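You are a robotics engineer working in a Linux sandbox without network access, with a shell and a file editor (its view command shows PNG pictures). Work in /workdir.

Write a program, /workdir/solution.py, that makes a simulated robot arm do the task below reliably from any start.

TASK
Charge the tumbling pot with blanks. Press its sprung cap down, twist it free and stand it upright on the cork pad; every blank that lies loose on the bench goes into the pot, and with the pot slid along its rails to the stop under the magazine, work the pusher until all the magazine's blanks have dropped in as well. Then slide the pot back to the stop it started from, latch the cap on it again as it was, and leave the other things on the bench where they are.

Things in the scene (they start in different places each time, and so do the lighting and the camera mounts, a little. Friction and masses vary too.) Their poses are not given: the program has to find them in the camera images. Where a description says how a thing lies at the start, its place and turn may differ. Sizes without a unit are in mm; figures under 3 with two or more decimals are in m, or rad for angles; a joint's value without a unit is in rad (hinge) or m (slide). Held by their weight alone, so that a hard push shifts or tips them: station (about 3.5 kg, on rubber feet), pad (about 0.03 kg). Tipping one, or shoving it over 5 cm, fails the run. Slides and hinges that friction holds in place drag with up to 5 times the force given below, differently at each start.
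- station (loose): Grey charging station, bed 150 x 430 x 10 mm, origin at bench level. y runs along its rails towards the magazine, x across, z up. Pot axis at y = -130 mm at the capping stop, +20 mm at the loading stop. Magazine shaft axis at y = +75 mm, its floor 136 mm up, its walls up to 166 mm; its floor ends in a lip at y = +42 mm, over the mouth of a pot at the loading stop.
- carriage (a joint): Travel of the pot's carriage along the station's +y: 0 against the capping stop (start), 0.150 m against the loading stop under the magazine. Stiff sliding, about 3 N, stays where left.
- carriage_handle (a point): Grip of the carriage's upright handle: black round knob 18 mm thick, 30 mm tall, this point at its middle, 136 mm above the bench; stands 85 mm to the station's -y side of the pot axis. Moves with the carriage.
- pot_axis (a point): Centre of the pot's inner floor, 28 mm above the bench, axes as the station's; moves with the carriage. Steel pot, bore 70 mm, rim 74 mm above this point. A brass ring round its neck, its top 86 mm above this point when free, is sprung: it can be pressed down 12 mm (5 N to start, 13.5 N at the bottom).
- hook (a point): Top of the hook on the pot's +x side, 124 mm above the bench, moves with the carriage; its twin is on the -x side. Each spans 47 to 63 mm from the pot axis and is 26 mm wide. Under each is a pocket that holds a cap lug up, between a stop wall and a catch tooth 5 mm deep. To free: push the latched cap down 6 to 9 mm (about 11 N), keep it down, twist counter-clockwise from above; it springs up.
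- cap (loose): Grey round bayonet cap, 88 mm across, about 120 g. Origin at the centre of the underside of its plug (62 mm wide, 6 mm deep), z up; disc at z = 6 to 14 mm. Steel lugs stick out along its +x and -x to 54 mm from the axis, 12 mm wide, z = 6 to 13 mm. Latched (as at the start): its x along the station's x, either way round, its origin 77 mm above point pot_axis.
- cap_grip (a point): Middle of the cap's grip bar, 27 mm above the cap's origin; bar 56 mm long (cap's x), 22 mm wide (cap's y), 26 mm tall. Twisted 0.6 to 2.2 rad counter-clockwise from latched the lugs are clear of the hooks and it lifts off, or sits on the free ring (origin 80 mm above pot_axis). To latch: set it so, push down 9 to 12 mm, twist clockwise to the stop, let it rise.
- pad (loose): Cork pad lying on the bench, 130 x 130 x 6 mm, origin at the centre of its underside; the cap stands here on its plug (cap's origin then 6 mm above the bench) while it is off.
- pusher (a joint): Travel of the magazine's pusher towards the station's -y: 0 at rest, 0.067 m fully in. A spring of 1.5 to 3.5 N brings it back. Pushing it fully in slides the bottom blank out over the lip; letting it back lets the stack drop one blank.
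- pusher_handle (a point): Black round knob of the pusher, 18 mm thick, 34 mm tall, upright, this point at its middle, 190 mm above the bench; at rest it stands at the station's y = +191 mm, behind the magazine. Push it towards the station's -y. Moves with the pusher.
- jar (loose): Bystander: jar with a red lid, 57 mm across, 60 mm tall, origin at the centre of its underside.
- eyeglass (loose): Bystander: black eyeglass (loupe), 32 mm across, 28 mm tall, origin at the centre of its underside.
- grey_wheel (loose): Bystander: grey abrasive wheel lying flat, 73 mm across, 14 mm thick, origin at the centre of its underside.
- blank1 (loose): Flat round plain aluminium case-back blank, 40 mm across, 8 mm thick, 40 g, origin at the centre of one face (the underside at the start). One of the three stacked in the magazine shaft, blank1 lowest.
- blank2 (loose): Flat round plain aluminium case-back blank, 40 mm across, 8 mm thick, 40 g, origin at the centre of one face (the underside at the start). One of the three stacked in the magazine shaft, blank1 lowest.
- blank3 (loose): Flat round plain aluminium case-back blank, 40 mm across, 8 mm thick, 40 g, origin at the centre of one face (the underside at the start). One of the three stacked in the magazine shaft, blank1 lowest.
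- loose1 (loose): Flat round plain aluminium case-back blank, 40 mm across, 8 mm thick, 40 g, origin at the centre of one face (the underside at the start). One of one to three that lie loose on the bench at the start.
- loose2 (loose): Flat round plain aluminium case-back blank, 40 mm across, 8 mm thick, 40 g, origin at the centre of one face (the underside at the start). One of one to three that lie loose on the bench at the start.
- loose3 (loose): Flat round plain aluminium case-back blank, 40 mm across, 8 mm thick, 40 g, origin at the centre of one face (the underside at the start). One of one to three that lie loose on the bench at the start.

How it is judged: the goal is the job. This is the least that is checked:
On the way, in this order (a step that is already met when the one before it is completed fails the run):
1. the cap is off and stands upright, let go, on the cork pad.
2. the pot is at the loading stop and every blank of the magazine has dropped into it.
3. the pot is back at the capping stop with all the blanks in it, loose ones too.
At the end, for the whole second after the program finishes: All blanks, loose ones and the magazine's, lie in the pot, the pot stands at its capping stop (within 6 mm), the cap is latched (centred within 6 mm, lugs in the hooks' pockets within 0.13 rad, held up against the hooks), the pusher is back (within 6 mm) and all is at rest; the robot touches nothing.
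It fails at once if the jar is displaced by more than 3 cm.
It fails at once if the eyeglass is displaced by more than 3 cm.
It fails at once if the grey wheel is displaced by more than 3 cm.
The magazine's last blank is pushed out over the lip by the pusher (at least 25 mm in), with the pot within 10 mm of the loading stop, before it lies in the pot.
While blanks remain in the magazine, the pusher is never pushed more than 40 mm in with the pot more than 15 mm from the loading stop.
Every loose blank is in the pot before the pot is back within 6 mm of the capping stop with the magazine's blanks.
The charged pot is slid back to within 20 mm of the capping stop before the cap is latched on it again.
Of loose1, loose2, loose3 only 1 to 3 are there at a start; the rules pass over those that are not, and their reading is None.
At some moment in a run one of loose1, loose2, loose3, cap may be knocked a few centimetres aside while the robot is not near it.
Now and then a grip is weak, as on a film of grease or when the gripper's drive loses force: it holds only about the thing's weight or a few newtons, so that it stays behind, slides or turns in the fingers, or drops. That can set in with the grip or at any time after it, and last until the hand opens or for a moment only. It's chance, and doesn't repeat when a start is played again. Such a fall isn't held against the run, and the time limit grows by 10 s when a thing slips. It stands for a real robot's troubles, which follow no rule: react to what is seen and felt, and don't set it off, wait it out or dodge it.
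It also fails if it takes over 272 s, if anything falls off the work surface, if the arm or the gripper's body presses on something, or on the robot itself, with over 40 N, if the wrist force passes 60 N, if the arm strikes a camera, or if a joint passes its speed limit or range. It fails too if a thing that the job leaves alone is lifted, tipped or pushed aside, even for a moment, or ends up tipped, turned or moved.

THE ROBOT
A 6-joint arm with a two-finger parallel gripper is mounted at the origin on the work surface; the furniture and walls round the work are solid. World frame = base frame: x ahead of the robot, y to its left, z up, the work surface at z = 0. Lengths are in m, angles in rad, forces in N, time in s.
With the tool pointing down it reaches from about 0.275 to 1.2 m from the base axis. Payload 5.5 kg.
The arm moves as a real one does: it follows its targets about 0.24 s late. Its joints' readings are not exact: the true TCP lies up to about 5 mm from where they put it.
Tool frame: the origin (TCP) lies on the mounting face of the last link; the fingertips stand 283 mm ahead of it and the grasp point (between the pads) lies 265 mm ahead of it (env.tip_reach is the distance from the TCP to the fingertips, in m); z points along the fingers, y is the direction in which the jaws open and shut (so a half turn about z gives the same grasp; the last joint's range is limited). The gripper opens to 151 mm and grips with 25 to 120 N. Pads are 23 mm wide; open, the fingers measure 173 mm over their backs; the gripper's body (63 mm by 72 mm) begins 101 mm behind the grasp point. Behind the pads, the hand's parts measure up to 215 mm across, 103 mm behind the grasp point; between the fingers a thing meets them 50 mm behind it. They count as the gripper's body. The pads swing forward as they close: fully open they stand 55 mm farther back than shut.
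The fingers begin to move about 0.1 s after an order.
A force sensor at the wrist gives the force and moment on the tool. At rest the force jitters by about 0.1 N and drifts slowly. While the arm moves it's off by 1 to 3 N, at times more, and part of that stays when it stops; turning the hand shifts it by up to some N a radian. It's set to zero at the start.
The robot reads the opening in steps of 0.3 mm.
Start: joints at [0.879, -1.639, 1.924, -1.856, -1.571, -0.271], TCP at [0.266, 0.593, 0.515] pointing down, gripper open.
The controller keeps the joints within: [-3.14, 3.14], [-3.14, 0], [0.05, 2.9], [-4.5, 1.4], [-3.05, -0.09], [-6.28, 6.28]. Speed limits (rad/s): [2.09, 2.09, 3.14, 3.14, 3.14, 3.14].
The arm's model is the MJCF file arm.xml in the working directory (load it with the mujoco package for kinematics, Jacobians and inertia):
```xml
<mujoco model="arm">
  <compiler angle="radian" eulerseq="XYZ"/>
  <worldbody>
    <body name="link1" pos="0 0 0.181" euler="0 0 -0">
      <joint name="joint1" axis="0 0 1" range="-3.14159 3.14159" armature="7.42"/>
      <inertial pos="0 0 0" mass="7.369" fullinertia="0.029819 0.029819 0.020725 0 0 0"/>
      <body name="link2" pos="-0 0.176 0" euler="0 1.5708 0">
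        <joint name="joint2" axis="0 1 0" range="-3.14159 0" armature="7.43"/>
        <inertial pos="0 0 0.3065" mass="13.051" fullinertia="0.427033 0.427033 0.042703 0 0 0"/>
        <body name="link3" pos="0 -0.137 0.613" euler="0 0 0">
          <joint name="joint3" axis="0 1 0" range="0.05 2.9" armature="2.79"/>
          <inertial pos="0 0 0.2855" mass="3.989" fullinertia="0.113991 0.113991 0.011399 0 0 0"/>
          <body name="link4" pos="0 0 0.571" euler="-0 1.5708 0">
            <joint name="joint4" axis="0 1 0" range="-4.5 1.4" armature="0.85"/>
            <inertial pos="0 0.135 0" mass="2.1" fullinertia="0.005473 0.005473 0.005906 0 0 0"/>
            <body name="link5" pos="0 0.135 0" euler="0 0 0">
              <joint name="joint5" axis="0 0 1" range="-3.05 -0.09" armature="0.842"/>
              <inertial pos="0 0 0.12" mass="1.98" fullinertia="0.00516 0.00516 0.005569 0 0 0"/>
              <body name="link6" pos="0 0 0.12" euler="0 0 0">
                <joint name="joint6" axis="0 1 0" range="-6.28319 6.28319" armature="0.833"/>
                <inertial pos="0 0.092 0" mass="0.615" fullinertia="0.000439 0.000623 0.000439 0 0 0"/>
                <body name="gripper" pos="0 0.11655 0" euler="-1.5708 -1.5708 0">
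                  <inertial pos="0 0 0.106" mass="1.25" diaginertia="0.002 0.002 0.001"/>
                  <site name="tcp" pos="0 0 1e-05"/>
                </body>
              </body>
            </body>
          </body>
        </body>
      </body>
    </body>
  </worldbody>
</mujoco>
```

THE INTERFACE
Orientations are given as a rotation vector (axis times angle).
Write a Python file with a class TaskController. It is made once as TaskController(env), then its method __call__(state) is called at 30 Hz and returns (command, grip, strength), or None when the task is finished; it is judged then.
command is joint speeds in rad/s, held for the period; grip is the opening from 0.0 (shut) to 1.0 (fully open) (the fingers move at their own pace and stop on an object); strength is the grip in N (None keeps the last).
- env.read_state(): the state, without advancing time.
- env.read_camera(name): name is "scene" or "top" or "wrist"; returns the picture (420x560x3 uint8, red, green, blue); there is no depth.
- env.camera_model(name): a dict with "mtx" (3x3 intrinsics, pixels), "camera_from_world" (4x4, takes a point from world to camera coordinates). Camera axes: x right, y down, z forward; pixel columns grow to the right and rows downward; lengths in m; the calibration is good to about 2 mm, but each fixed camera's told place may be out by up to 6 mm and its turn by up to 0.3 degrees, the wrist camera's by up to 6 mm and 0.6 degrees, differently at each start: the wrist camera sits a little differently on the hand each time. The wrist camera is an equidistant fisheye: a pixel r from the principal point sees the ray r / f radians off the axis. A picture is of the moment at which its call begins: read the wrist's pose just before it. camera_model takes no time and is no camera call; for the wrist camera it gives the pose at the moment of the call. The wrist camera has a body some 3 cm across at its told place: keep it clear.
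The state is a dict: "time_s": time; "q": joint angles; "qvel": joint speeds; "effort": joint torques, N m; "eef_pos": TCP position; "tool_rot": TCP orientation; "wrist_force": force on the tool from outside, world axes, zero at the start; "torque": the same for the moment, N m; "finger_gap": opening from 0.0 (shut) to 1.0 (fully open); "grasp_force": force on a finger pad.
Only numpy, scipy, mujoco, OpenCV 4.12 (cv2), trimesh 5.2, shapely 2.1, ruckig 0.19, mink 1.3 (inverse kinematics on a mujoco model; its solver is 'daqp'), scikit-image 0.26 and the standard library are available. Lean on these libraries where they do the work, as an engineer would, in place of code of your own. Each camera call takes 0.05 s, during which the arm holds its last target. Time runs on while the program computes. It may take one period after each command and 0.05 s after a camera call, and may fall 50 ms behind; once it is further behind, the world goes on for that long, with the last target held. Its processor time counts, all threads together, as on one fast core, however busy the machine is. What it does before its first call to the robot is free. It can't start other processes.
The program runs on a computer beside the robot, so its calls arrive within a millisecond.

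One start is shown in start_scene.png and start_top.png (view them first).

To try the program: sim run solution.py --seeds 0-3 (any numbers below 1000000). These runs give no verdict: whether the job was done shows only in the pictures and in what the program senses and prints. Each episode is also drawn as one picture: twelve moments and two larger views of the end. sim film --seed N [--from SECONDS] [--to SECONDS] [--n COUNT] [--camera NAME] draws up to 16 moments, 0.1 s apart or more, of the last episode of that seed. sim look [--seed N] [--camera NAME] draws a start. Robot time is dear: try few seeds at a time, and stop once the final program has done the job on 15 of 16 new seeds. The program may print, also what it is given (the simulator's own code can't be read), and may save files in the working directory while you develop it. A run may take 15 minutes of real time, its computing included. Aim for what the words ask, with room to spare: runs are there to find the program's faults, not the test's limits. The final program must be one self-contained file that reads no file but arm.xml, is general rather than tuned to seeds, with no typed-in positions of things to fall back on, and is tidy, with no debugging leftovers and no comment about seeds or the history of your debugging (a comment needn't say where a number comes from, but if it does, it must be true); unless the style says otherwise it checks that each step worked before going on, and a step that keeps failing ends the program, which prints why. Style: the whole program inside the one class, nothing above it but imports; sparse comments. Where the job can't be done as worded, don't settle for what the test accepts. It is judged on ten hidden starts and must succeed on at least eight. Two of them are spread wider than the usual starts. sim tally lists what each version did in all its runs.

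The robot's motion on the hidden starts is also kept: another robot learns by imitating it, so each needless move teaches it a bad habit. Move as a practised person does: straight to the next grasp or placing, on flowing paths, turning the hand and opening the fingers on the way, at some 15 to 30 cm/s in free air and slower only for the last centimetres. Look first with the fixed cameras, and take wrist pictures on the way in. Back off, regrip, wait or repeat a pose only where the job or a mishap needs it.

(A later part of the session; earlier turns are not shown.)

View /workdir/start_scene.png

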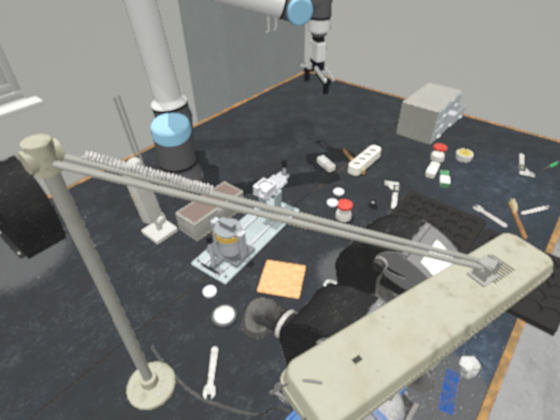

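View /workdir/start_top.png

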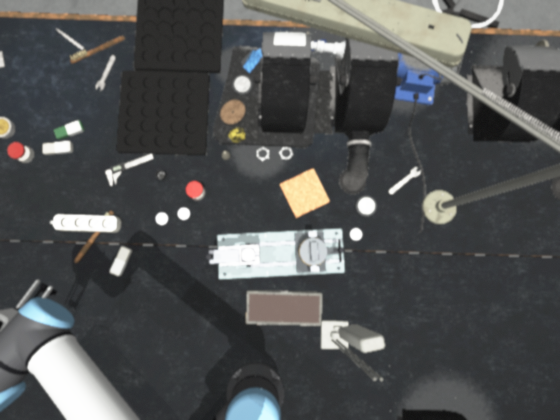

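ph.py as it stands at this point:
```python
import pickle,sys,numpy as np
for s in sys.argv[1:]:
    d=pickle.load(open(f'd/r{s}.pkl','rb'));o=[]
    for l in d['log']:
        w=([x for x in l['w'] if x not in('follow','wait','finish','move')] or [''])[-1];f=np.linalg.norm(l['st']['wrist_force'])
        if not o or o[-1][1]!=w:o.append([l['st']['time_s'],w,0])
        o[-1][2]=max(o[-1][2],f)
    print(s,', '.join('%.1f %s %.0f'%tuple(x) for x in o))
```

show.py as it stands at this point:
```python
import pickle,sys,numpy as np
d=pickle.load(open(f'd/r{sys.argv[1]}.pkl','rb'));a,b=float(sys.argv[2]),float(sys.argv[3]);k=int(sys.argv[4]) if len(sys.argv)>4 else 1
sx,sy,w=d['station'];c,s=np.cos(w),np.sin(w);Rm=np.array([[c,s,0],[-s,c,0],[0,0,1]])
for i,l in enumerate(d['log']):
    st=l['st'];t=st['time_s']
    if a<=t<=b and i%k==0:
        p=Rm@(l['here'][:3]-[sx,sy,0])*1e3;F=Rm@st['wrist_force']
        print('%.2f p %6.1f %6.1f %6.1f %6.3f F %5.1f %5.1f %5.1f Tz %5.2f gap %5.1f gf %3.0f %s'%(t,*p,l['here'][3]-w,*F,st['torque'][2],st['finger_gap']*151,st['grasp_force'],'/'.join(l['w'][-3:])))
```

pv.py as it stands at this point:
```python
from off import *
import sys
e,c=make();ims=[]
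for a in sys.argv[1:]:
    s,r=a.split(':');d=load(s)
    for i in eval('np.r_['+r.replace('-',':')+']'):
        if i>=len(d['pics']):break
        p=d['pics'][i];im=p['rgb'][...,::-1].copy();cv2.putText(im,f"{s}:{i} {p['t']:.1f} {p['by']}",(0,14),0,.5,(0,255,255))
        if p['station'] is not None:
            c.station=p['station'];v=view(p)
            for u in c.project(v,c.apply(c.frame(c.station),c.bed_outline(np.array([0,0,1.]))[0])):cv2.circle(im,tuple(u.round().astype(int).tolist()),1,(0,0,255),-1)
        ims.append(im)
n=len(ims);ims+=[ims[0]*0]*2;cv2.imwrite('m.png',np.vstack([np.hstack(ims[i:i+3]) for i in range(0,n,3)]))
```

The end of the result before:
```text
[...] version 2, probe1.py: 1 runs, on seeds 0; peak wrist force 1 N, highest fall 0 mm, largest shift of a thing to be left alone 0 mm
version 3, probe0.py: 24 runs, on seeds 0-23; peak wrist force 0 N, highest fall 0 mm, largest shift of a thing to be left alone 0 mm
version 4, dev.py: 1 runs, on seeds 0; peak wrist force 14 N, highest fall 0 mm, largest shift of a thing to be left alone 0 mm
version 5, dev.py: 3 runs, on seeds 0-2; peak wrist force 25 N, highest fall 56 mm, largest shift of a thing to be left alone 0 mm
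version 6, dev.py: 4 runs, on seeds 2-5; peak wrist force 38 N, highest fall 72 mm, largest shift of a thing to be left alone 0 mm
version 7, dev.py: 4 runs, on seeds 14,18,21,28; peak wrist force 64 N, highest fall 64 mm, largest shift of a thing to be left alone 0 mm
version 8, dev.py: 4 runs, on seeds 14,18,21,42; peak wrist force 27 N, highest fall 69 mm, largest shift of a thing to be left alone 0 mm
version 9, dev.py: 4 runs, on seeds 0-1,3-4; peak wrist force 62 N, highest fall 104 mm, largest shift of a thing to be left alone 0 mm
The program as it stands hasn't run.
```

```bash
cd /workdir && sed -n '754,842p' solution.py; cat off.py t5.py; cp solution.py d/solution_v9.py
```

View /workdir/start_scene.png

```bash
cd /workdir && python ph.py 1 3; python - <<'P'
import pickle
for s in (0,4):
    try:
        d=pickle.load(open(f'd/r{s}.pkl','rb'))
        print(s,[(i,round(p['t'],1),p['name'][0],p['by']) for i,p in enumerate(d['pics'])])
    except Exception as e: print(e)
P
cat last.txt
```

```text
            edge, normal, valid = (np.concatenate(part) for part in zip(*found))

            def misses(curves):
                return ((np.concatenate([curve[0] for curve in curves]) - edge) * normal).sum(axis=1)

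            miss = misses(drawn)
            jacobian = np.stack([misses(outlines(guess + (x + step) * spread)) - miss
                                 for step in 0.01 * np.eye(len(x))], -1) / 0.01
            for scale in np.geomspace(reach, max(reach / 8, 0.3), 6):
                weighted = jacobian.T * valid / (scale ** 2 + miss ** 2)
                step = -np.linalg.solve(weighted @ jacobian + np.eye(len(x)), weighted @ miss + x)
                x, miss = x + step, miss + jacobian @ step
        return guess + x * spread, np.where(valid, np.abs(miss), np.inf)

    # ---- calibration

    def hand_outline(self, eye):
        """Edges of the open hand's pale links and dark fingers as seen from the eye, in the tool frame."""
        pivot, end = np.array([0.0243, 0.1366]), np.array([0.1004, 0.1619])
        slant = np.arctan2(*(end - pivot)[::-1])
        spots = [(u, slant + side * np.pi / 2) for u in np.linspace(0.05, 0.95, 12) for side in (1, -1)]
        spots += [(u, slant + (1 - u) * np.pi + a) for u in (0, 1) for a in np.linspace(-1.4, 1.4, 9)]
        links, fingers = [], []
        for side, face, first in ((1, 0.02115, 0), (-1, 0.02115, 0), (-1, -0.0170, 0.6)):
            for u, angle in spots:
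                normal = np.array([0, side * np.cos(angle), np.sin(angle)])
                point = np.r_[face, (pivot + u * (end - pivot)) * [side, 1]] + (0.00852 - 0.00098 * u) * normal
                point[0] -= 0.00417 * (normal @ (eye - point) > 0)
                if u >= first:
                    links.append([point, point + 1e-4 * np.cross([1, 0, 0], normal)])
        for side in (1, -1):
            back = [(0.0121, side * 0.0854, z) for z in (0.224, 0.196)]
            tip = [(x, side * 0.0758, 0.2282) for x in (-0.01, 0.01)]
            fingers += [self.line(*back[::side], 8), self.line(*tip[::side], 6)]
        return np.array(links).transpose(1, 0, 2), np.concatenate(fingers, axis=1)

    def calibrate_mount(self, view):
        """Finds how the camera really sits on the hand from the fingers in its picture."""
        told = np.linalg.inv(self.tool(view.q)) @ view.pose

        def mount(x):
            pose = told.copy()
            pose[:3, :3], pose[:3, 3] = Rotation.from_rotvec(x[3:]).as_matrix() @ told[:3, :3], told[:3, 3] + x[:3]
            return pose

        links, fingers = self.hand_outline(told[:3, 3])
        shifts = np.stack(np.meshgrid(*[np.linspace(-0.008, 0.008, 9)] * 3), -1).reshape(-1, 1, 1, 3)
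        falls = self.contrasts(view.grey, self.project(view, links - shifts, told), 3.5)
        start = shifts[np.clip(falls, 0, 0.3).sum(axis=1).argmax(), 0, 0]
        hand = np.concatenate([links, fingers], axis=1)
        x, miss = self.fit([view.grey], lambda x: [self.project(view, hand, mount(x))], np.r_[start, 0, 0, 0],
                           [0.003] * 3 + [0.005] * 3, (6, 4, 2, 2), 0.08)
        if np.mean(miss < 0.6) < 0.5:
            raise self.Failure("the wrist camera does not show the fingers as expected")
        self.mount = mount(x)

    def bed_outline(self, eye):
        """The bed's top edges in the station's frame, without those whose side face the eye sees."""
        corners = np.array([(0.075 * u, self.BED_Y + 0.215 * v, 0.010) for u, v in ((1, -1), (1, 1), (-1, 1), (-1, -1))])
        sides = []
        for a, b, count in zip(corners, np.roll(corners, -1, axis=0), (40, 18, 40, 18)):
            if np.cross(b - a, [0, 0, 1]) @ (eye - a) < 0.12 * eye[2] * np.linalg.norm(b - a):
                sides.append(self.line(a, b, count))
        return np.concatenate(sides, axis=1)

    def snap_to_bed(self, view):
        """The station's place, shifted to where its bed's edges show best."""
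        bed = self.apply(self.frame(self.station), self.bed_outline(self.to_station(view.pose[:3, 3])))
        steps = np.linspace(-0.021, 0.021, 15)
        shifts = np.array([(x, y, 0) for x in steps for y in steps])
        falls = self.contrasts(view.grey, self.project(view, bed + shifts[:, None, None]), 2.5)
        return self.station + shifts[np.clip(falls, 0, 0.3).sum(axis=1).argmax()]

    def calibrate_arm(self, views):
        """Fits the station's place and the joint readings' offsets to wrist pictures of the capped station."""
        self.station = self.snap_to_bed(views[-1])
        rim = self.circle(self.CAP_R, self.LATCHED_Z + self.CAP_TOP, 40) + [0, self.POT_Y, 0]
        shapes = [np.concatenate([self.bed_outline(self.to_station(view.pose[:3, 3])), rim], axis=1) for view in views]

        def pose(view, x):
            return self.tool(view.q + np.r_[0, x[3:]]) @ self.mount

        def outlines(x):
            return [self.project(view, self.apply(self.frame(x[:3]), shape), pose(view, x))
                    for view, shape in zip(views, shapes)]

        x, miss = self.fit([view.colour[..., 2].copy() for view in views], outlines, np.r_[self.station, self.bias[1:]],
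                           [0.01, 0.01, 0.015, 0.002, 0.002, 0.003, 0.003, 0.01], (7, 4, 2, 2))
        if np.mean(miss < 1) < 0.25:
from lib import *
import time,solution
from types import SimpleNamespace as NS
class Env:
    tip_reach=.2832
    def __init__(s):s.img={}
    def read_state(s):return d0['st']
    def camera_model(s,n):return d0[n][0]
    def read_camera(s,n):return s.img.get(n,d0[n][1])
def make():
    e=Env();return e,solution.TaskController(e)
def rd(f):return cv2.imread(f)[...,::-1].copy()
def load(seed):return pickle.load(open(f'd/r{seed}.pkl','rb'))
def view(p):
    col=p['rgb'].astype('f4');return NS(q=p['q'],colour=col,grey=cv2.cvtColor(col,cv2.COLOR_RGB2GRAY),pose=p['pose'].copy(),mtx=p['mtx'],fisheye=p['name']=='wrist')
class Replay(Env):
    def __init__(s,d):s.d=d;s.k=0;s.st=d['log'][0]['st']
    def read_state(s):return dict(s.st,q=s.d['pics'][min(s.k,len(s.d['pics'])-1)]['q'])
    def camera_model(s,n):
        p=s.d['pics'][s.k];return dict(mtx=p['mtx'],camera_from_world=np.linalg.inv(p['pose']))
    def read_camera(s,n):s.k+=1;return s.d['pics'][s.k-1]['rgb']
def replay(d,T):
    e=Replay(d);c=solution.TaskController(e)
    for l in d['log']:
        if l['st']['time_s']>T:break
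        e.st=l['st'];c(l['st'])
    return c
from off import *
import sys
e,c=make();ims=[]
for s in sys.argv[1:]:
    d=load(s)
    for p in d['pics']:
        if p['by'] in('approach','reach_cap') and p['t']>25 and p['carriage']==0 and p['t']>d['log'][-1]['st']['time_s']-16:
            c.station=p['station'];c.pad=d['pad'];c.clutter=NS(to_map=np.eye(4),distance=np.ones((3,3),'f4'));v=view(p);near=np.r_[d['pad'],.006,c.station[2]+.8,0];t=time.time();r=c.find_cap(v,near,.11);print(s,None if r is None else (r-near)*1e3,round(time.time()-t,3))
            im=p['rgb'][...,::-1].copy()
            if r is not None:
                for u in c.project(v,c.apply(c.frame(r[[0,1,3]]),np.concatenate(c.cap_outline(),1)[0])+[0,0,r[2]]):im[min(419,max(0,int(round(u[1])))),min(559,max(0,int(round(u[0]))))]=(0,0,255)
            ims.append(im[20:300,120:520])
n=len(ims);ims+=[ims[0]*0]*3;cv2.imwrite('m.png',np.vstack([np.hstack(ims[i:i+4]) for i in range(0,n,4)]))
```

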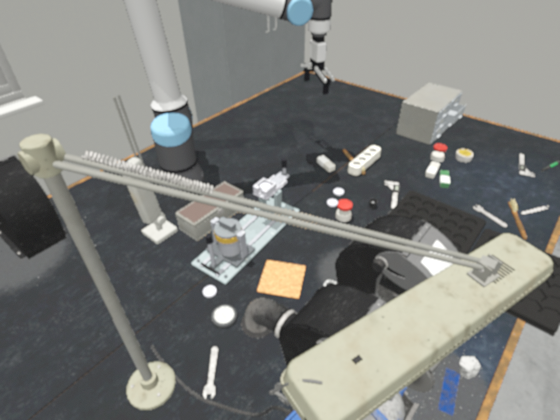

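```text
1 0.0 find_things 3, 3.1 grip 6, 4.4 twist_cap 11, 6.0 carry_cap 11, 6.9 search 3, 7.5 approach 4, 8.6 grip 28, 9.6 carry_cap 5, 11.7 release 3, 11.8 approach 4, 13.3 grip 26, 14.3 load_blank 5, 16.4 search 4, 21.1 approach 4, 22.6 grip 23, 23.6 load_blank 4, 25.6 release 2, 25.7 approach 4, 28.4 grip 25, 29.4 load_blank 6, 32.5 release 2, 32.6 grip 21, 34.2 drag_handle 25, 36.0 slide_carriage 18, 36.2 grip 15, 38.5 empty_magazine 14, 44.4 release 8, 44.6 grip 15, 46.9 drag_handle 33, 48.7 slide_carriage 21, 48.8 approach 4, 50.6 grip 26, 51.6 carry_cap 6, 53.7 twist_cap 43, 54.4 release 13, 54.6 grip 4, 55.4 twist_cap 12, 57.4 let_cap_rise 11, 58.0 release 9, 58.2  3
3 0.0 find_things 3, 3.2 grip 5, 4.5 twist_cap 11, 6.0 carry_cap 10, 7.2 search 3, 7.8 approach 3, 8.7 grip 32, 9.7 carry_cap 22, 11.8 release 16, 12.0 approach 3, 14.0 grip 24, 15.0 load_blank 4, 16.8 search 1, 17.2 approach 3, 19.6 grip 27, 20.6 load_blank 5, 23.3 release 2, 23.4 approach 3, 25.9 grip 25, 26.8 load_blank 5, 29.6 release 2, 29.7 grip 19, 31.4 drag_handle 25, 33.2 slide_carriage 19, 33.3 grip 14, 35.6 empty_magazine 11, 41.5 release 6, 41.7 grip 14, 44.0 drag_handle 32, 45.8 slide_carriage 21, 46.0 approach 3, 47.9 grip 15, 49.5 carry_cap 5, 51.8 twist_cap 17, 53.9 let_cap_rise 13, 54.5 release 8, 54.7  2
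0 [(0, 0.0, 'w', 'find_things'), (1, 0.0, 't', 'find_things'), (2, 1.4, 'w', 'find_things'), (3, 2.1, 'w', 'find_things'), (4, 2.8, 'w', 'find_things'), (5, 12.0, 'w', 'load_blank'), (6, 12.4, 'w', 'load_blank'), (7, 18.9, 'w', 'load_blank'), (8, 19.3, 'w', 'load_blank'), (9, 27.0, 'w', 'load_blank'), (10, 27.4, 'w', 'load_blank'), (11, 43.8, 'w', 'empty_magazine'), (12, 44.8, 'w', 'empty_magazine'), (13, 46.1, 'w', 'empty_magazine'), (14, 47.1, 'w', 'empty_magazine'), (15, 48.4, 'w', 'empty_magazine'), (16, 49.4, 'w', 'empty_magazine'), (17, 56.4, 'w', 'reach_cap'), (18, 56.8, 'w', 'reach_cap'), (19, 59.4, 'w', 'seat_cap'), (20, 69.4, 'w', 'latch')]
4 [(0, 0.0, 'w', 'find_things'), (1, 0.0, 't', 'find_things'), (2, 1.6, 'w', 'find_things'), (3, 2.3, 'w', 'find_things'), (4, 2.9, 'w', 'find_things'), (5, 7.3, 'w', 'carry_cap'), (6, 8.3, 't', 'collect_blanks'), (7, 9.3, 'w', 'approach'), (8, 9.8, 'w', 'approach'), (9, 12.2, 'w', 'search'), (10, 12.9, 'w', 'approach'), (11, 13.3, 'w', 'approach'), (12, 16.2, 'w', 'search'), (13, 17.8, 'w', 'approach'), (14, 18.3, 'w', 'approach'), (15, 21.9, 'w', 'load_blank'), (16, 21.9, 't', 'collect_blanks'), (17, 24.0, 'w', 'approach'), (18, 24.5, 'w', 'approach'), (19, 28.4, 'w', 'load_blank'), (20, 32.0, 'w', 'slide_carriage'), (21, 35.3, 'w', 'empty_magazine'), (22, 37.3, 'w', 'empty_magazine'), (23, 39.2, 'w', 'empty_magazine'), (24, 44.6, 'w', 'slide_carriage'), (25, 45.6, 'w', 'approach'), (26, 46.1, 'w', 'approach'), (27, 48.4, 'w', 'carry_cap'), (28, 49.0, 'w', 'search'), (29, 50.2, 'w', 'search'), (30, 50.7, 'w', 'approach'), (31, 51.1, 'w', 'approach'), (32, 53.7, 'w', 'carry_cap')]
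seed 0: stopped at 24.88 s: the force at the wrist passed 60 N (24.88 s)
  peaks (forces smoothed over 0.04 s; joint_speed as a share of its limit): {'wrist_N': 62.15, 'joint_speed': 0.62}
  printed:
    tag 391931
    3.1 blanks [[109.0, -290.0], [-13.0, 323.0], [-30.0, 394.0]] pad [189.  32.]
    6.3 INJECT u 0
    6.5 LOST cap at [   5. -127.  152.]
    7.0  cap [  10. -124.  116.] 2.09
    8.5 approach: seen True moved [  -84.    -5.    -4. -1249.     0.]
    11.2 GRIP failed 0.022 0.0 0
    11.5 LOST cap at [ -72. -142.  112.]
    11.7  cap [   7. -125.  121.] 0.78
    19.5 INJECT b 300
    19.7 LOST blank at [ 109. -289.   -0.]
    20.2  blanks [[-13.0, 321.0, 8.0], [-30.0, 393.0, 8.0], [109.0, -289.0, 8.0]]
    22.7 INJECT b 110
    22.9 LOST blank at [  44. -193.  132.]
    23.4  blanks [[-13.0, 321.0, 8.0], [-30.0, 393.0, 8.0], [37.0, -208.0, 24.0]]
seed 1: ran (60.3 s)
  peaks (forces smoothed over 0.04 s; joint_speed as a share of its limit): {'wrist_N': 39.98, 'joint_speed': 0.45}
  printed:
    tag 401138
    3.1 blanks [[61.0, -400.0], [75.0, 383.0], [139.0, 245.0]] pad [190.  53.]
    6.8 INJECT u 60
    6.9 LOST cap at [ 72. -63. 159.]
    7.5  cap [139. -51.   0.] 0.08
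    13.3 approach: seen True moved [-1.  5.  0.]
    16.1 INJECT b 90
    16.4 LOST blank at [   7. -114.  147.]
    21.1  blanks [[75.0, 381.0, 8.0], [61.0, -398.0, 8.0]]
    28.4 approach: seen True moved [-2.  5.  0.]
    36.2 track: moved [0.1 0.7 0.9] carriage 150.0 hand 151.2
    39.5 shaft True
    41.4 shaft True
    43.4 shaft False
    48.8 track: moved [ 0.  -0.3 -1.4] carriage 0.4 hand -1.2
    53.3 INJECT r 20
    54.6 TWIST failed 0.8
    The pot is charged and capped.
    weak [(16.2, 'load_blank'), (23.8, 'load_blank'), (53.4, 'carry_cap')] late [(18.0, 0.13), (19.2, 0.13), (21.1, 0.13), (25.7, 0.13)]
seed 3: ran (56.8 s)
  peaks (forces smoothed over 0.04 s; joint_speed as a share of its limit): {'wrist_N': 32.5, 'joint_speed': 0.34}
  printed:
    tag 420647
    3.2 blanks [[86.0, -377.0], [117.0, 334.0], [47.0, 336.0]] pad [206. -43.]
    7.0 INJECT u 120
    7.2 LOST cap at [156. -66. 146.]
    7.8  cap [ 121. -109.    0.] 0.72
    16.5 INJECT b 55
    16.8 LOST blank at [   2. -131.  135.]
    17.2  blanks [[117.0, 332.0, 8.0], [46.0, 334.0, 8.0]]
    33.3 track: moved [0.3 0.7 0.5] carriage 149.8 hand 151.1
    36.6 shaft True
    38.6 shaft True
    40.5 shaft False
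    46.0 track: moved [-0.  -0.4 -1.4] carriage 0.2 hand -1.2
    47.9 approach: seen True moved [-22.  75.  -1.  20.   0.]
    The pot is charged and capped.
    weak [(6.5, 'carry_cap'), (7.2, 'carry_cap'), (16.6, 'load_blank')] late [(23.4, 0.13)]
seed 4: ran (64.09 s, 0.07 s of it while the program computed)
  peaks (forces smoothed over 0.04 s; joint_speed as a share of its limit): {'wrist_N': 48.07, 'joint_speed': 0.44}
  printed:
    tag 382599
    3.1 blanks [[57.0, 377.0], [145.0, 255.0], [151.0, -243.0]] pad [203. -92.]
    11.6 INJECT b 140
    11.7 LOST blank at [  84. -192.  127.]
    12.2  blanks [[142.0, 251.0, 8.0], [57.0, 373.0, 8.0], [112.0, -262.0, 8.0]]
    15.5 INJECT b 35
    15.7 LOST blank at [   6. -136.  141.]
    16.2  blanks [[142.0, 251.0, 8.0], [57.0, 373.0, 8.0]]
    18.3 approach: seen True moved [1. 4. 0.]
    24.5 approach: seen True moved [-0.  6.  0.]
    32.0 track: moved [-0.1  0.6  0.2] carriage 150.6 hand 151.3
    35.3 shaft True
    37.3 shaft True
    39.2 shaft False
    44.6 track: moved [-0.1 -0.2 -0.5] carriage 0.2 hand -1.0
    48.4 INJECT r 75
    48.5 LOST cap at [  37. -124.  163.]
    50.2  cap [  28. -130.  109.] 0.88
    51.1 approach: seen True moved [  -9.    1.   10. -282.    0.]
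    56.2 TWIST failed 0.26
    58.0 TWIST failed 0.26
    59.5 TWIST failed 0.26
    61.1 TWIST failed 0.26
    62.8 TWIST failed 0.26
    Stopped at 62.8 s: the cap could not be latched
    weak [(11.7, 'load_blank'), (15.6, 'load_blank')] late [(21.9, 0.13), (62.4, 0.11)]
seed 0 drawn, picture: /workdir/pics/film_46_0.png
seed 1 drawn, picture: /workdir/pics/film_46_1.png
seed 3 drawn, picture: /workdir/pics/film_46_3.png
seed 4 drawn, picture: /workdir/pics/film_46_4.png
4 run
```

```bash
cd /workdir && python show.py 4 51.6 59.6 3; echo; python show.py 1 52.9 54.6 1
```

```bash
cd /workdir && python pv.py 4:24-25,28-33
```

View /workdir/m.png

```text
51.60 p   21.3 -130.0  177.8  0.690 F   0.4   0.6   0.2 Tz -0.01 gap  45.9 gf   0 grip/grip/finish
51.70 p   20.0 -130.3  176.8  0.627 F  -0.8   0.7   0.5 Tz -0.00 gap  45.9 gf   0 grip/grip/finish
51.80 p   19.3 -130.3  170.7  0.604 F  -0.1   0.5   0.7 Tz -0.01 gap  45.9 gf   0 grip/grip/finish
51.90 p   18.9 -130.2  164.6  0.599 F   0.1   1.1   0.1 Tz  0.00 gap  45.9 gf   0 grip/grip/finish
52.00 p   18.9 -130.2  160.7  0.598 F   0.1   1.2  -0.2 Tz -0.00 gap  45.9 gf   0 grip/grip/finish
52.10 p   18.9 -130.2  158.0  0.598 F  -0.0   0.7   0.2 Tz  0.00 gap  45.9 gf   0 grip/grip/finish
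52.20 p   18.9 -130.2  155.5  0.598 F   0.3   1.0  -0.2 Tz -0.00 gap  45.9 gf   0 grip/grip/finish
52.30 p   18.9 -130.2  153.1  0.598 F   0.1   0.7   0.1 Tz  0.00 gap  45.9 gf   0 grip/grip/finish
52.40 p   18.9 -130.2  150.6  0.599 F  -0.0   0.7  -0.3 Tz  0.00 gap  45.9 gf   0 grip/grip/finish
52.50 p   18.9 -130.2  148.1  0.599 F  -0.4   1.1  -0.2 Tz -0.00 gap  45.9 gf   0 grip/grip/finish
52.60 p   18.9 -130.2  145.6  0.599 F  -0.3   0.9  -0.2 Tz -0.01 gap  45.9 gf   0 grip/grip/finish
52.70 p   18.9 -130.2  143.1  0.599 F   0.2   0.7  -0.1 Tz -0.00 gap  45.9 gf   0 grip/grip/finish
52.80 p   18.9 -130.2  140.6  0.599 F  -0.0   0.8   0.2 Tz -0.00 gap  45.9 gf   0 grip/grip/finish
52.90 p   18.9 -130.2  138.1  0.599 F   0.1   1.2  -0.3 Tz -0.00 gap  45.9 gf   0 grip/grip/finish
53.00 p   19.0 -130.2  135.8  0.599 F   0.3   0.6   3.3 Tz -0.01 gap  45.9 gf   2 grip/grip/finish
53.10 p   19.1 -130.4  134.5  0.599 F  -0.9   0.1   4.5 Tz -0.03 gap  45.9 gf   2 take_cap/grip/grip
53.20 p   19.3 -130.7  134.3  0.599 F  -6.8  -0.8  14.5 Tz -0.07 gap  37.1 gf   9 take_cap/grip/grip
53.30 p   19.8 -130.1  134.8  0.599 F  -7.0   7.7  32.4 Tz -0.46 gap  22.4 gf  39 take_cap/grip/grip
53.40 p   20.1 -130.5  135.3  0.599 F  -5.5   7.3  25.0 Tz -0.28 gap  22.4 gf  38 recap/carry_cap/follow
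53.50 p   20.0 -130.4  135.5  0.599 F  -3.6   6.2  19.9 Tz -0.24 gap  22.1 gf  38 recap/carry_cap/follow
53.60 p   19.5 -130.0  137.8  0.599 F   4.0   6.7   1.5 Tz  0.08 gap  21.7 gf  38 recap/carry_cap/follow
53.70 p   18.0 -130.1  146.5  0.607 F   0.2   0.2  -2.9 Tz -0.01 gap  21.4 gf  39 recap/carry_cap/follow
53.85 p   12.3 -130.3  161.8  0.673 F   0.6   0.5   0.6 Tz -0.01 gap  21.4 gf  39 recap/carry_cap/follow
53.95 p    6.0 -130.4  163.0  0.741 F   0.6   1.2   0.3 Tz  0.00 gap  21.4 gf  39 recap/carry_cap/follow
54.05 p    1.4 -130.2  155.4  0.789 F  -0.9  -0.3  -0.2 Tz  0.01 gap  21.4 gf  39 recap/carry_cap/finish
54.15 p    0.1 -130.2  144.0  0.802 F   0.2  -1.2   2.9 Tz  0.11 gap  21.0 gf  39 recap/carry_cap/finish
54.25 p    0.1 -130.5  134.7  0.803 F   1.0   0.3   7.5 Tz  0.02 gap  20.0 gf  40 recap/carry_cap/finish
54.35 p    0.4 -130.5  128.8  0.802 F  -0.5   0.2  11.1 Tz  0.00 gap  20.0 gf  40 recap/carry_cap/finish
54.45 p    0.7 -130.6  125.9  0.801 F   0.7   0.4  10.3 Tz  0.03 gap  20.0 gf  41 twist_cap/twist_cap/finish
54.55 p    0.9 -130.9  127.4  0.801 F  -3.0   1.0  10.8 Tz -0.11 gap  20.0 gf  41 twist_cap/twist_cap/finish
54.65 p    1.0 -131.0  127.1  0.801 F  -3.3   1.2  11.1 Tz -0.11 gap  20.0 gf  41 twist_cap/twist_cap/finish
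54.75 p    1.1 -131.0  125.5  0.801 F  -1.5   2.6  12.4 Tz -0.05 gap  20.0 gf  41 twist_cap/twist_cap/finish
54.85 p    1.5 -131.1  123.4  0.801 F   0.5   2.0  14.1 Tz -0.02 gap  20.0 gf  41 twist_cap/twist_cap/finish
54.95 p    1.7 -131.1  121.1  0.801 F   0.4   1.5  14.0 Tz  0.00 gap  20.0 gf  41 twist_cap/twist_cap/finish
55.05 p    1.9 -130.9  118.7  0.802 F   3.0   8.5  18.2 Tz  0.04 gap  20.0 gf  42 twist_cap/twist_cap/finish
55.15 p    2.5 -130.5  116.9  0.802 F   5.4  13.7  21.2 Tz  0.08 gap  20.0 gf  43 twist_cap/twist_cap/finish
55.25 p    2.6 -130.5  118.2  0.802 F   0.5   8.2   9.3 Tz -0.01 gap  20.0 gf  41 twist_cap/twist_cap/finish
55.35 p    2.7 -130.6  118.8  0.796 F   0.8   6.9   9.0 Tz  0.09 gap  20.0 gf  41 twist_cap/twist_cap/finish
55.45 p    3.0 -130.7  119.4  0.760 F   2.6   5.9   9.4 Tz  0.17 gap  20.0 gf  41 twist_cap/twist_cap/finish
55.55 p    3.1 -130.9  119.7  0.682 F   2.1   4.0   9.7 Tz  0.15 gap  20.0 gf  41 twist_cap/twist_cap/finish
55.65 p    3.1 -131.1  119.8  0.580 F   2.3   2.3  10.5 Tz  0.13 gap  20.0 gf  41 twist_cap/twist_cap/finish
55.75 p    3.0 -131.3  119.8  0.473 F   1.9   0.1   9.0 Tz  0.13 gap  20.0 gf  41 twist_cap/twist_cap/finish
55.85 p    2.6 -130.6  119.4  0.366 F  -4.7  15.0  12.6 Tz  0.95 gap  20.0 gf  42 twist_cap/twist_cap/wait
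55.95 p    2.5 -130.7  119.3  0.271 F   2.3  -0.6   6.6 Tz -0.02 gap  20.0 gf  41 twist_cap/twist_cap/wait
56.05 p    2.7 -130.8  119.4  0.275 F   2.6   4.5   2.8 Tz -0.19 gap  20.0 gf  40 twist_cap/twist_cap/release
56.15 p    2.5 -130.6  119.3  0.313 F   0.2   1.6  -0.0 Tz -0.00 gap  29.1 gf   0 twist_cap/twist_cap/release
56.25 p    2.5 -130.6  119.3  0.339 F   0.3   1.3  -0.3 Tz -0.01 gap  44.9 gf   0 grip/grip/finish
56.35 p    2.5 -130.6  119.4  0.351 F   0.1   1.1  -0.3 Tz -0.00 gap  45.9 gf   0 grip/grip/finish
56.45 p    2.1 -130.5  119.9  0.343 F   0.3   0.9  -0.9 Tz -0.01 gap  45.9 gf   0 grip/grip/finish
56.55 p    1.4 -130.3  121.0  0.316 F  -0.5   0.6   0.1 Tz -0.01 gap  45.9 gf   0 grip/grip/finish
56.65 p    0.7 -130.2  122.1  0.288 F  -0.1   0.9   0.2 Tz -0.01 gap  45.9 gf   0 grip/grip/finish
56.75 p    0.2 -130.1  122.7  0.269 F   0.3   1.1  -0.5 Tz -0.01 gap  45.9 gf   0 take_cap/grip/grip
56.85 p    0.0 -130.0  123.0  0.262 F   0.1   1.0  -0.3 Tz -0.01 gap  42.1 gf   0 take_cap/grip/grip
56.95 p   -0.0 -130.0  123.0  0.260 F   0.1   1.1  -0.3 Tz -0.01 gap  26.3 gf   0 take_cap/grip/grip
57.05 p    0.3 -130.2  123.4  0.260 F  -1.9   1.3   6.5 Tz -0.00 gap  19.6 gf  42 twist_cap/twist_cap/finish
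57.15 p    0.3 -130.2  123.4  0.261 F  -1.9   1.4   6.7 Tz -0.01 gap  19.6 gf  42 twist_cap/twist_cap/finish
57.25 p    0.4 -130.2  123.3  0.261 F  -2.3   2.0   9.1 Tz -0.01 gap  19.6 gf  42 twist_cap/twist_cap/finish
57.35 p    0.5 -130.3  122.2  0.261 F  -2.8   1.8   9.5 Tz -0.01 gap  19.6 gf  42 twist_cap/twist_cap/finish
57.45 p    0.5 -130.3  120.1  0.261 F  -3.0   2.1  10.6 Tz -0.01 gap  19.6 gf  42 twist_cap/twist_cap/finish
57.55 p    1.4 -130.7  118.8  0.261 F -11.2   6.6  46.1 Tz -0.03 gap  19.6 gf  47 twist_cap/move/follow
57.65 p    1.8 -131.0  119.4  0.261 F  -1.4   2.1  11.4 Tz -0.05 gap  19.6 gf  42 twist_cap/twist_cap/wait
57.75 p    2.4 -131.2  119.5  0.261 F  -2.4   2.9  11.3 Tz -0.03 gap  19.6 gf  42 twist_cap/twist_cap/release
57.85 p    2.5 -131.3  119.6  0.261 F   0.9   0.6   1.4 Tz -0.01 gap  23.5 gf   0 twist_cap/twist_cap/release
57.95 p    2.0 -131.0  118.9  0.261 F   0.1   1.3   0.1 Tz -0.01 gap  39.3 gf   0 grip/grip/finish
58.05 p    1.9 -131.0  118.9  0.261 F   0.1   1.4   0.1 Tz -0.01 gap  45.9 gf   0 grip/grip/finish
58.15 p    1.7 -130.9  119.1  0.261 F  -0.1   1.2  -0.1 Tz -0.01 gap  45.9 gf   0 grip/grip/finish
58.25 p    1.2 -130.6  120.3  0.261 F  -0.4   1.1  -0.4 Tz -0.01 gap  45.9 gf   0 grip/grip/finish
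58.35 p    0.5 -130.3  122.0  0.261 F   0.1   1.1   0.0 Tz -0.01 gap  45.9 gf   0 take_cap/grip/grip
58.45 p    0.1 -130.1  122.9  0.261 F  -0.0   0.9  -0.1 Tz -0.01 gap  42.1 gf   0 take_cap/grip/grip
58.55 p    0.0 -130.0  123.0  0.261 F  -0.0   1.2  -0.1 Tz -0.01 gap  26.3 gf   0 take_cap/grip/grip
58.65 p    0.3 -130.3  123.5  0.261 F  -2.4   1.3   7.2 Tz  0.01 gap  19.6 gf  43 twist_cap/twist_cap/finish
58.75 p    0.3 -130.3  123.5  0.261 F  -2.1   1.2   7.4 Tz  0.01 gap  19.6 gf  43 twist_cap/twist_cap/finish
58.85 p    0.4 -130.3  123.3  0.261 F  -2.7   1.8   9.0 Tz -0.01 gap  19.6 gf  43 twist_cap/twist_cap/finish
58.95 p    0.5 -130.3  122.2  0.261 F  -2.9   1.7   9.7 Tz -0.01 gap  19.6 gf  44 twist_cap/twist_cap/finish
59.05 p    0.5 -130.3  120.1  0.261 F  -2.9   2.3  11.1 Tz -0.01 gap  19.6 gf  44 twist_cap/twist_cap/finish
59.15 p    1.4 -130.8  118.9  0.261 F -11.5   6.9  48.3 Tz -0.02 gap  19.6 gf  49 twist_cap/move/follow
59.25 p    1.9 -131.0  119.5  0.261 F  -1.5   2.2  12.0 Tz -0.04 gap  19.6 gf  44 twist_cap/twist_cap/wait
59.35 p    2.4 -131.3  119.6  0.261 F  -2.7   2.9  11.3 Tz -0.02 gap  19.6 gf  44 twist_cap/twist_cap/release
59.45 p    2.5 -131.3  119.6  0.261 F   0.4   1.0   1.3 Tz -0.01 gap  23.5 gf   0 twist_cap/twist_cap/release
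59.55 p    2.0 -131.1  119.0  0.261 F   0.1   1.4   0.1 Tz -0.01 gap  39.3 gf   0 grip/grip/finish

52.92 p   75.5  -59.2  157.9  0.577 F  -0.5   0.7  -0.3 Tz  0.00 gap  20.3 gf  41 recap/carry_cap/follow
52.95 p   69.3  -65.2  158.6  0.595 F  -0.0  -0.5  -0.7 Tz  0.00 gap  20.3 gf  41 recap/carry_cap/follow
52.98 p   63.1  -71.2  159.2  0.614 F   0.6   0.9  -0.4 Tz -0.00 gap  20.3 gf  41 recap/carry_cap/follow
53.02 p   57.0  -77.0  159.7  0.632 F  -1.2   0.9  -0.3 Tz  0.01 gap  20.3 gf  41 recap/carry_cap/follow
53.05 p   50.9  -82.9  160.2  0.650 F  -1.9   0.6  -1.2 Tz -0.01 gap  20.3 gf  41 recap/carry_cap/follow
53.08 p   44.9  -88.6  160.6  0.668 F  -1.5   0.9  -2.0 Tz -0.01 gap  20.3 gf  41 recap/carry_cap/follow
53.12 p   39.0  -94.1  160.9  0.685 F  -0.4   0.3  -1.8 Tz  0.00 gap  20.3 gf  41 recap/carry_cap/follow
53.20 p   25.5 -106.9  161.7  0.725 F  -1.1  -1.8  -1.5 Tz -0.00 gap  20.3 gf  41 recap/carry_cap/follow
53.23 p   21.0 -111.2  162.0  0.738 F  -0.3  -1.2  -1.2 Tz -0.00 gap  20.3 gf  41 recap/carry_cap/follow
53.27 p   16.9 -115.0  162.1  0.750 F  -1.3  -0.9  -0.8 Tz  0.00 gap  20.3 gf  41 recap/carry_cap/follow
53.30 p   13.1 -118.5  161.9  0.761 F  -1.2  -0.7   0.9 Tz  0.00 gap  20.3 gf  41 recap/carry_cap/follow
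53.33 p    9.8 -121.7  161.5  0.771 F  -1.1  -1.4   0.7 Tz  0.01 gap  20.3 gf  41 recap/carry_cap/follow
53.37 p    6.8 -124.5  160.4  0.780 F  -2.0  -1.3   0.4 Tz  0.01 gap  20.3 gf  41 recap/carry_cap/follow
53.40 p    4.3 -126.8  158.6  0.787 F  -2.4  -1.3   1.2 Tz  0.00 gap  20.3 gf  41 recap/carry_cap/finish
53.43 p    2.5 -128.6  156.2  0.793 F  -1.8  -0.9   1.9 Tz  0.01 gap  23.8 gf   0 recap/carry_cap/finish
53.47 p    1.2 -129.8  153.2  0.797 F  -1.7  -0.7   1.3 Tz  0.00 gap  25.6 gf   0 recap/carry_cap/finish
53.50 p    0.3 -130.6  149.7  0.799 F  -1.2  -0.1   0.5 Tz  0.00 gap  25.6 gf   0 recap/carry_cap/finish
53.53 p   -0.2 -131.0  146.1  0.801 F  -0.3   0.1   0.4 Tz  0.01 gap  25.6 gf   0 recap/carry_cap/finish
53.57 p   -0.5 -131.1  142.4  0.802 F   0.1   0.2  -0.3 Tz  0.01 gap  25.6 gf   0 recap/carry_cap/finish
53.60 p   -0.5 -131.1  139.1  0.802 F  -0.9  -0.4   0.7 Tz  0.03 gap  21.7 gf   2 recap/carry_cap/finish
53.63 p   -0.5 -131.0  136.1  0.802 F  -1.8  -0.5   5.6 Tz  0.02 gap  18.9 gf  43 recap/carry_cap/finish
53.67 p   -0.3 -130.9  133.6  0.802 F  -2.0   0.2   8.0 Tz  0.01 gap  18.9 gf  43 twist_cap/twist_cap/finish
53.70 p   -0.2 -130.9  131.5  0.801 F  -1.8  -0.3   9.3 Tz  0.01 gap  18.9 gf  43 twist_cap/twist_cap/finish
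53.73 p   -0.2 -130.9  130.1  0.801 F  -0.3  -1.1   6.2 Tz  0.01 gap  18.9 gf  43 twist_cap/twist_cap/finish
53.77 p   -0.4 -131.0  130.6  0.802 F  -1.0   1.5   8.8 Tz -0.02 gap  18.9 gf  43 twist_cap/twist_cap/finish
53.80 p   -0.1 -131.2  132.0  0.802 F  -1.6   0.9   9.9 Tz -0.00 gap  18.9 gf  43 twist_cap/twist_cap/finish
53.83 p    0.1 -131.4  132.9  0.802 F  -1.2   0.9   9.4 Tz -0.00 gap  18.9 gf  43 twist_cap/twist_cap/finish
53.87 p    0.1 -131.5  133.3  0.802 F  -1.6   0.8   9.0 Tz  0.00 gap  18.9 gf  43 twist_cap/twist_cap/finish
53.90 p    0.2 -131.5  133.3  0.802 F  -1.6   0.5   8.7 Tz -0.00 gap  18.9 gf  43 twist_cap/twist_cap/finish
53.93 p    0.2 -131.5  133.1  0.802 F  -1.4   0.3   8.9 Tz -0.00 gap  18.9 gf  43 twist_cap/twist_cap/finish
53.97 p    0.2 -131.5  132.7  0.802 F  -1.2   0.7   9.1 Tz  0.00 gap  18.9 gf  43 twist_cap/twist_cap/finish
54.00 p    0.2 -131.5  132.2  0.802 F  -1.3   0.5   9.5 Tz  0.00 gap  18.9 gf  43 twist_cap/twist_cap/finish
54.03 p    0.2 -131.5  131.5  0.802 F  -1.7   0.4   9.9 Tz  0.01 gap  18.9 gf  43 twist_cap/twist_cap/finish
54.07 p    0.2 -131.4  130.8  0.802 F  -1.7   0.4  10.3 Tz  0.01 gap  18.9 gf  43 twist_cap/twist_cap/finish
54.10 p    0.2 -131.4  130.0  0.802 F  -2.1  -0.0  10.4 Tz  0.01 gap  18.9 gf  43 twist_cap/twist_cap/finish
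54.13 p    0.2 -131.4  129.2  0.802 F  -2.1   0.2  11.3 Tz  0.02 gap  18.9 gf  43 twist_cap/twist_cap/finish
54.17 p    0.2 -131.4  128.4  0.802 F  -2.3   0.6  11.8 Tz  0.02 gap  18.9 gf  43 twist_cap/twist_cap/finish
54.20 p    0.4 -131.6  127.8  0.802 F  -4.2   3.4  32.6 Tz  0.01 gap  18.9 gf  46 twist_cap/move/follow
54.23 p    0.9 -132.0  127.7  0.802 F  -7.1   5.3  41.9 Tz  0.01 gap  18.9 gf  47 twist_cap/move/follow
54.27 p    1.4 -132.3  127.8  0.802 F  -6.7   5.4  41.3 Tz  0.01 gap  18.9 gf  47 twist_cap/twist_cap/wait
54.30 p    1.4 -132.3  128.2  0.802 F  -1.7   1.0  12.7 Tz  0.00 gap  18.9 gf  43 twist_cap/twist_cap/wait
54.33 p    1.3 -132.3  128.3  0.802 F  -1.1   0.4  11.9 Tz  0.01 gap  18.9 gf  43 twist_cap/twist_cap/wait
54.37 p    1.5 -132.4  128.5  0.802 F  -2.9   2.3  11.7 Tz -0.00 gap  18.9 gf  43 twist_cap/twist_cap/wait
54.40 p    1.7 -132.5  128.4  0.802 F  -3.1   2.7  12.1 Tz -0.01 gap  18.9 gf  43 twist_cap/twist_cap/release
54.43 p    1.7 -132.5  128.4  0.802 F  -3.3   3.0  12.0 Tz -0.01 gap  18.9 gf  43 twist_cap/twist_cap/release
54.47 p    1.8 -132.5  128.4  0.802 F  -3.4   3.1  11.8 Tz -0.02 gap  18.9 gf  43 twist_cap/twist_cap/release
54.50 p    1.8 -132.5  128.4  0.802 F  -3.5   3.4  11.9 Tz -0.02 gap  18.9 gf  43 twist_cap/twist_cap/release
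54.53 p    1.8 -132.5  128.4  0.802 F   0.3  -0.5   1.4 Tz  0.00 gap  22.8 gf   0 twist_cap/twist_cap/release
54.57 p    1.7 -132.5  128.2  0.802 F  -0.1  -0.6   1.3 Tz -0.00 gap  28.0 gf   0 twist_cap/twist_cap/release
54.60 p    1.6 -132.5  128.0  0.802 F  -0.7  -0.3  -0.0 Tz -0.00 gap  33.3 gf   0 twist_cap/twist_cap/release
```

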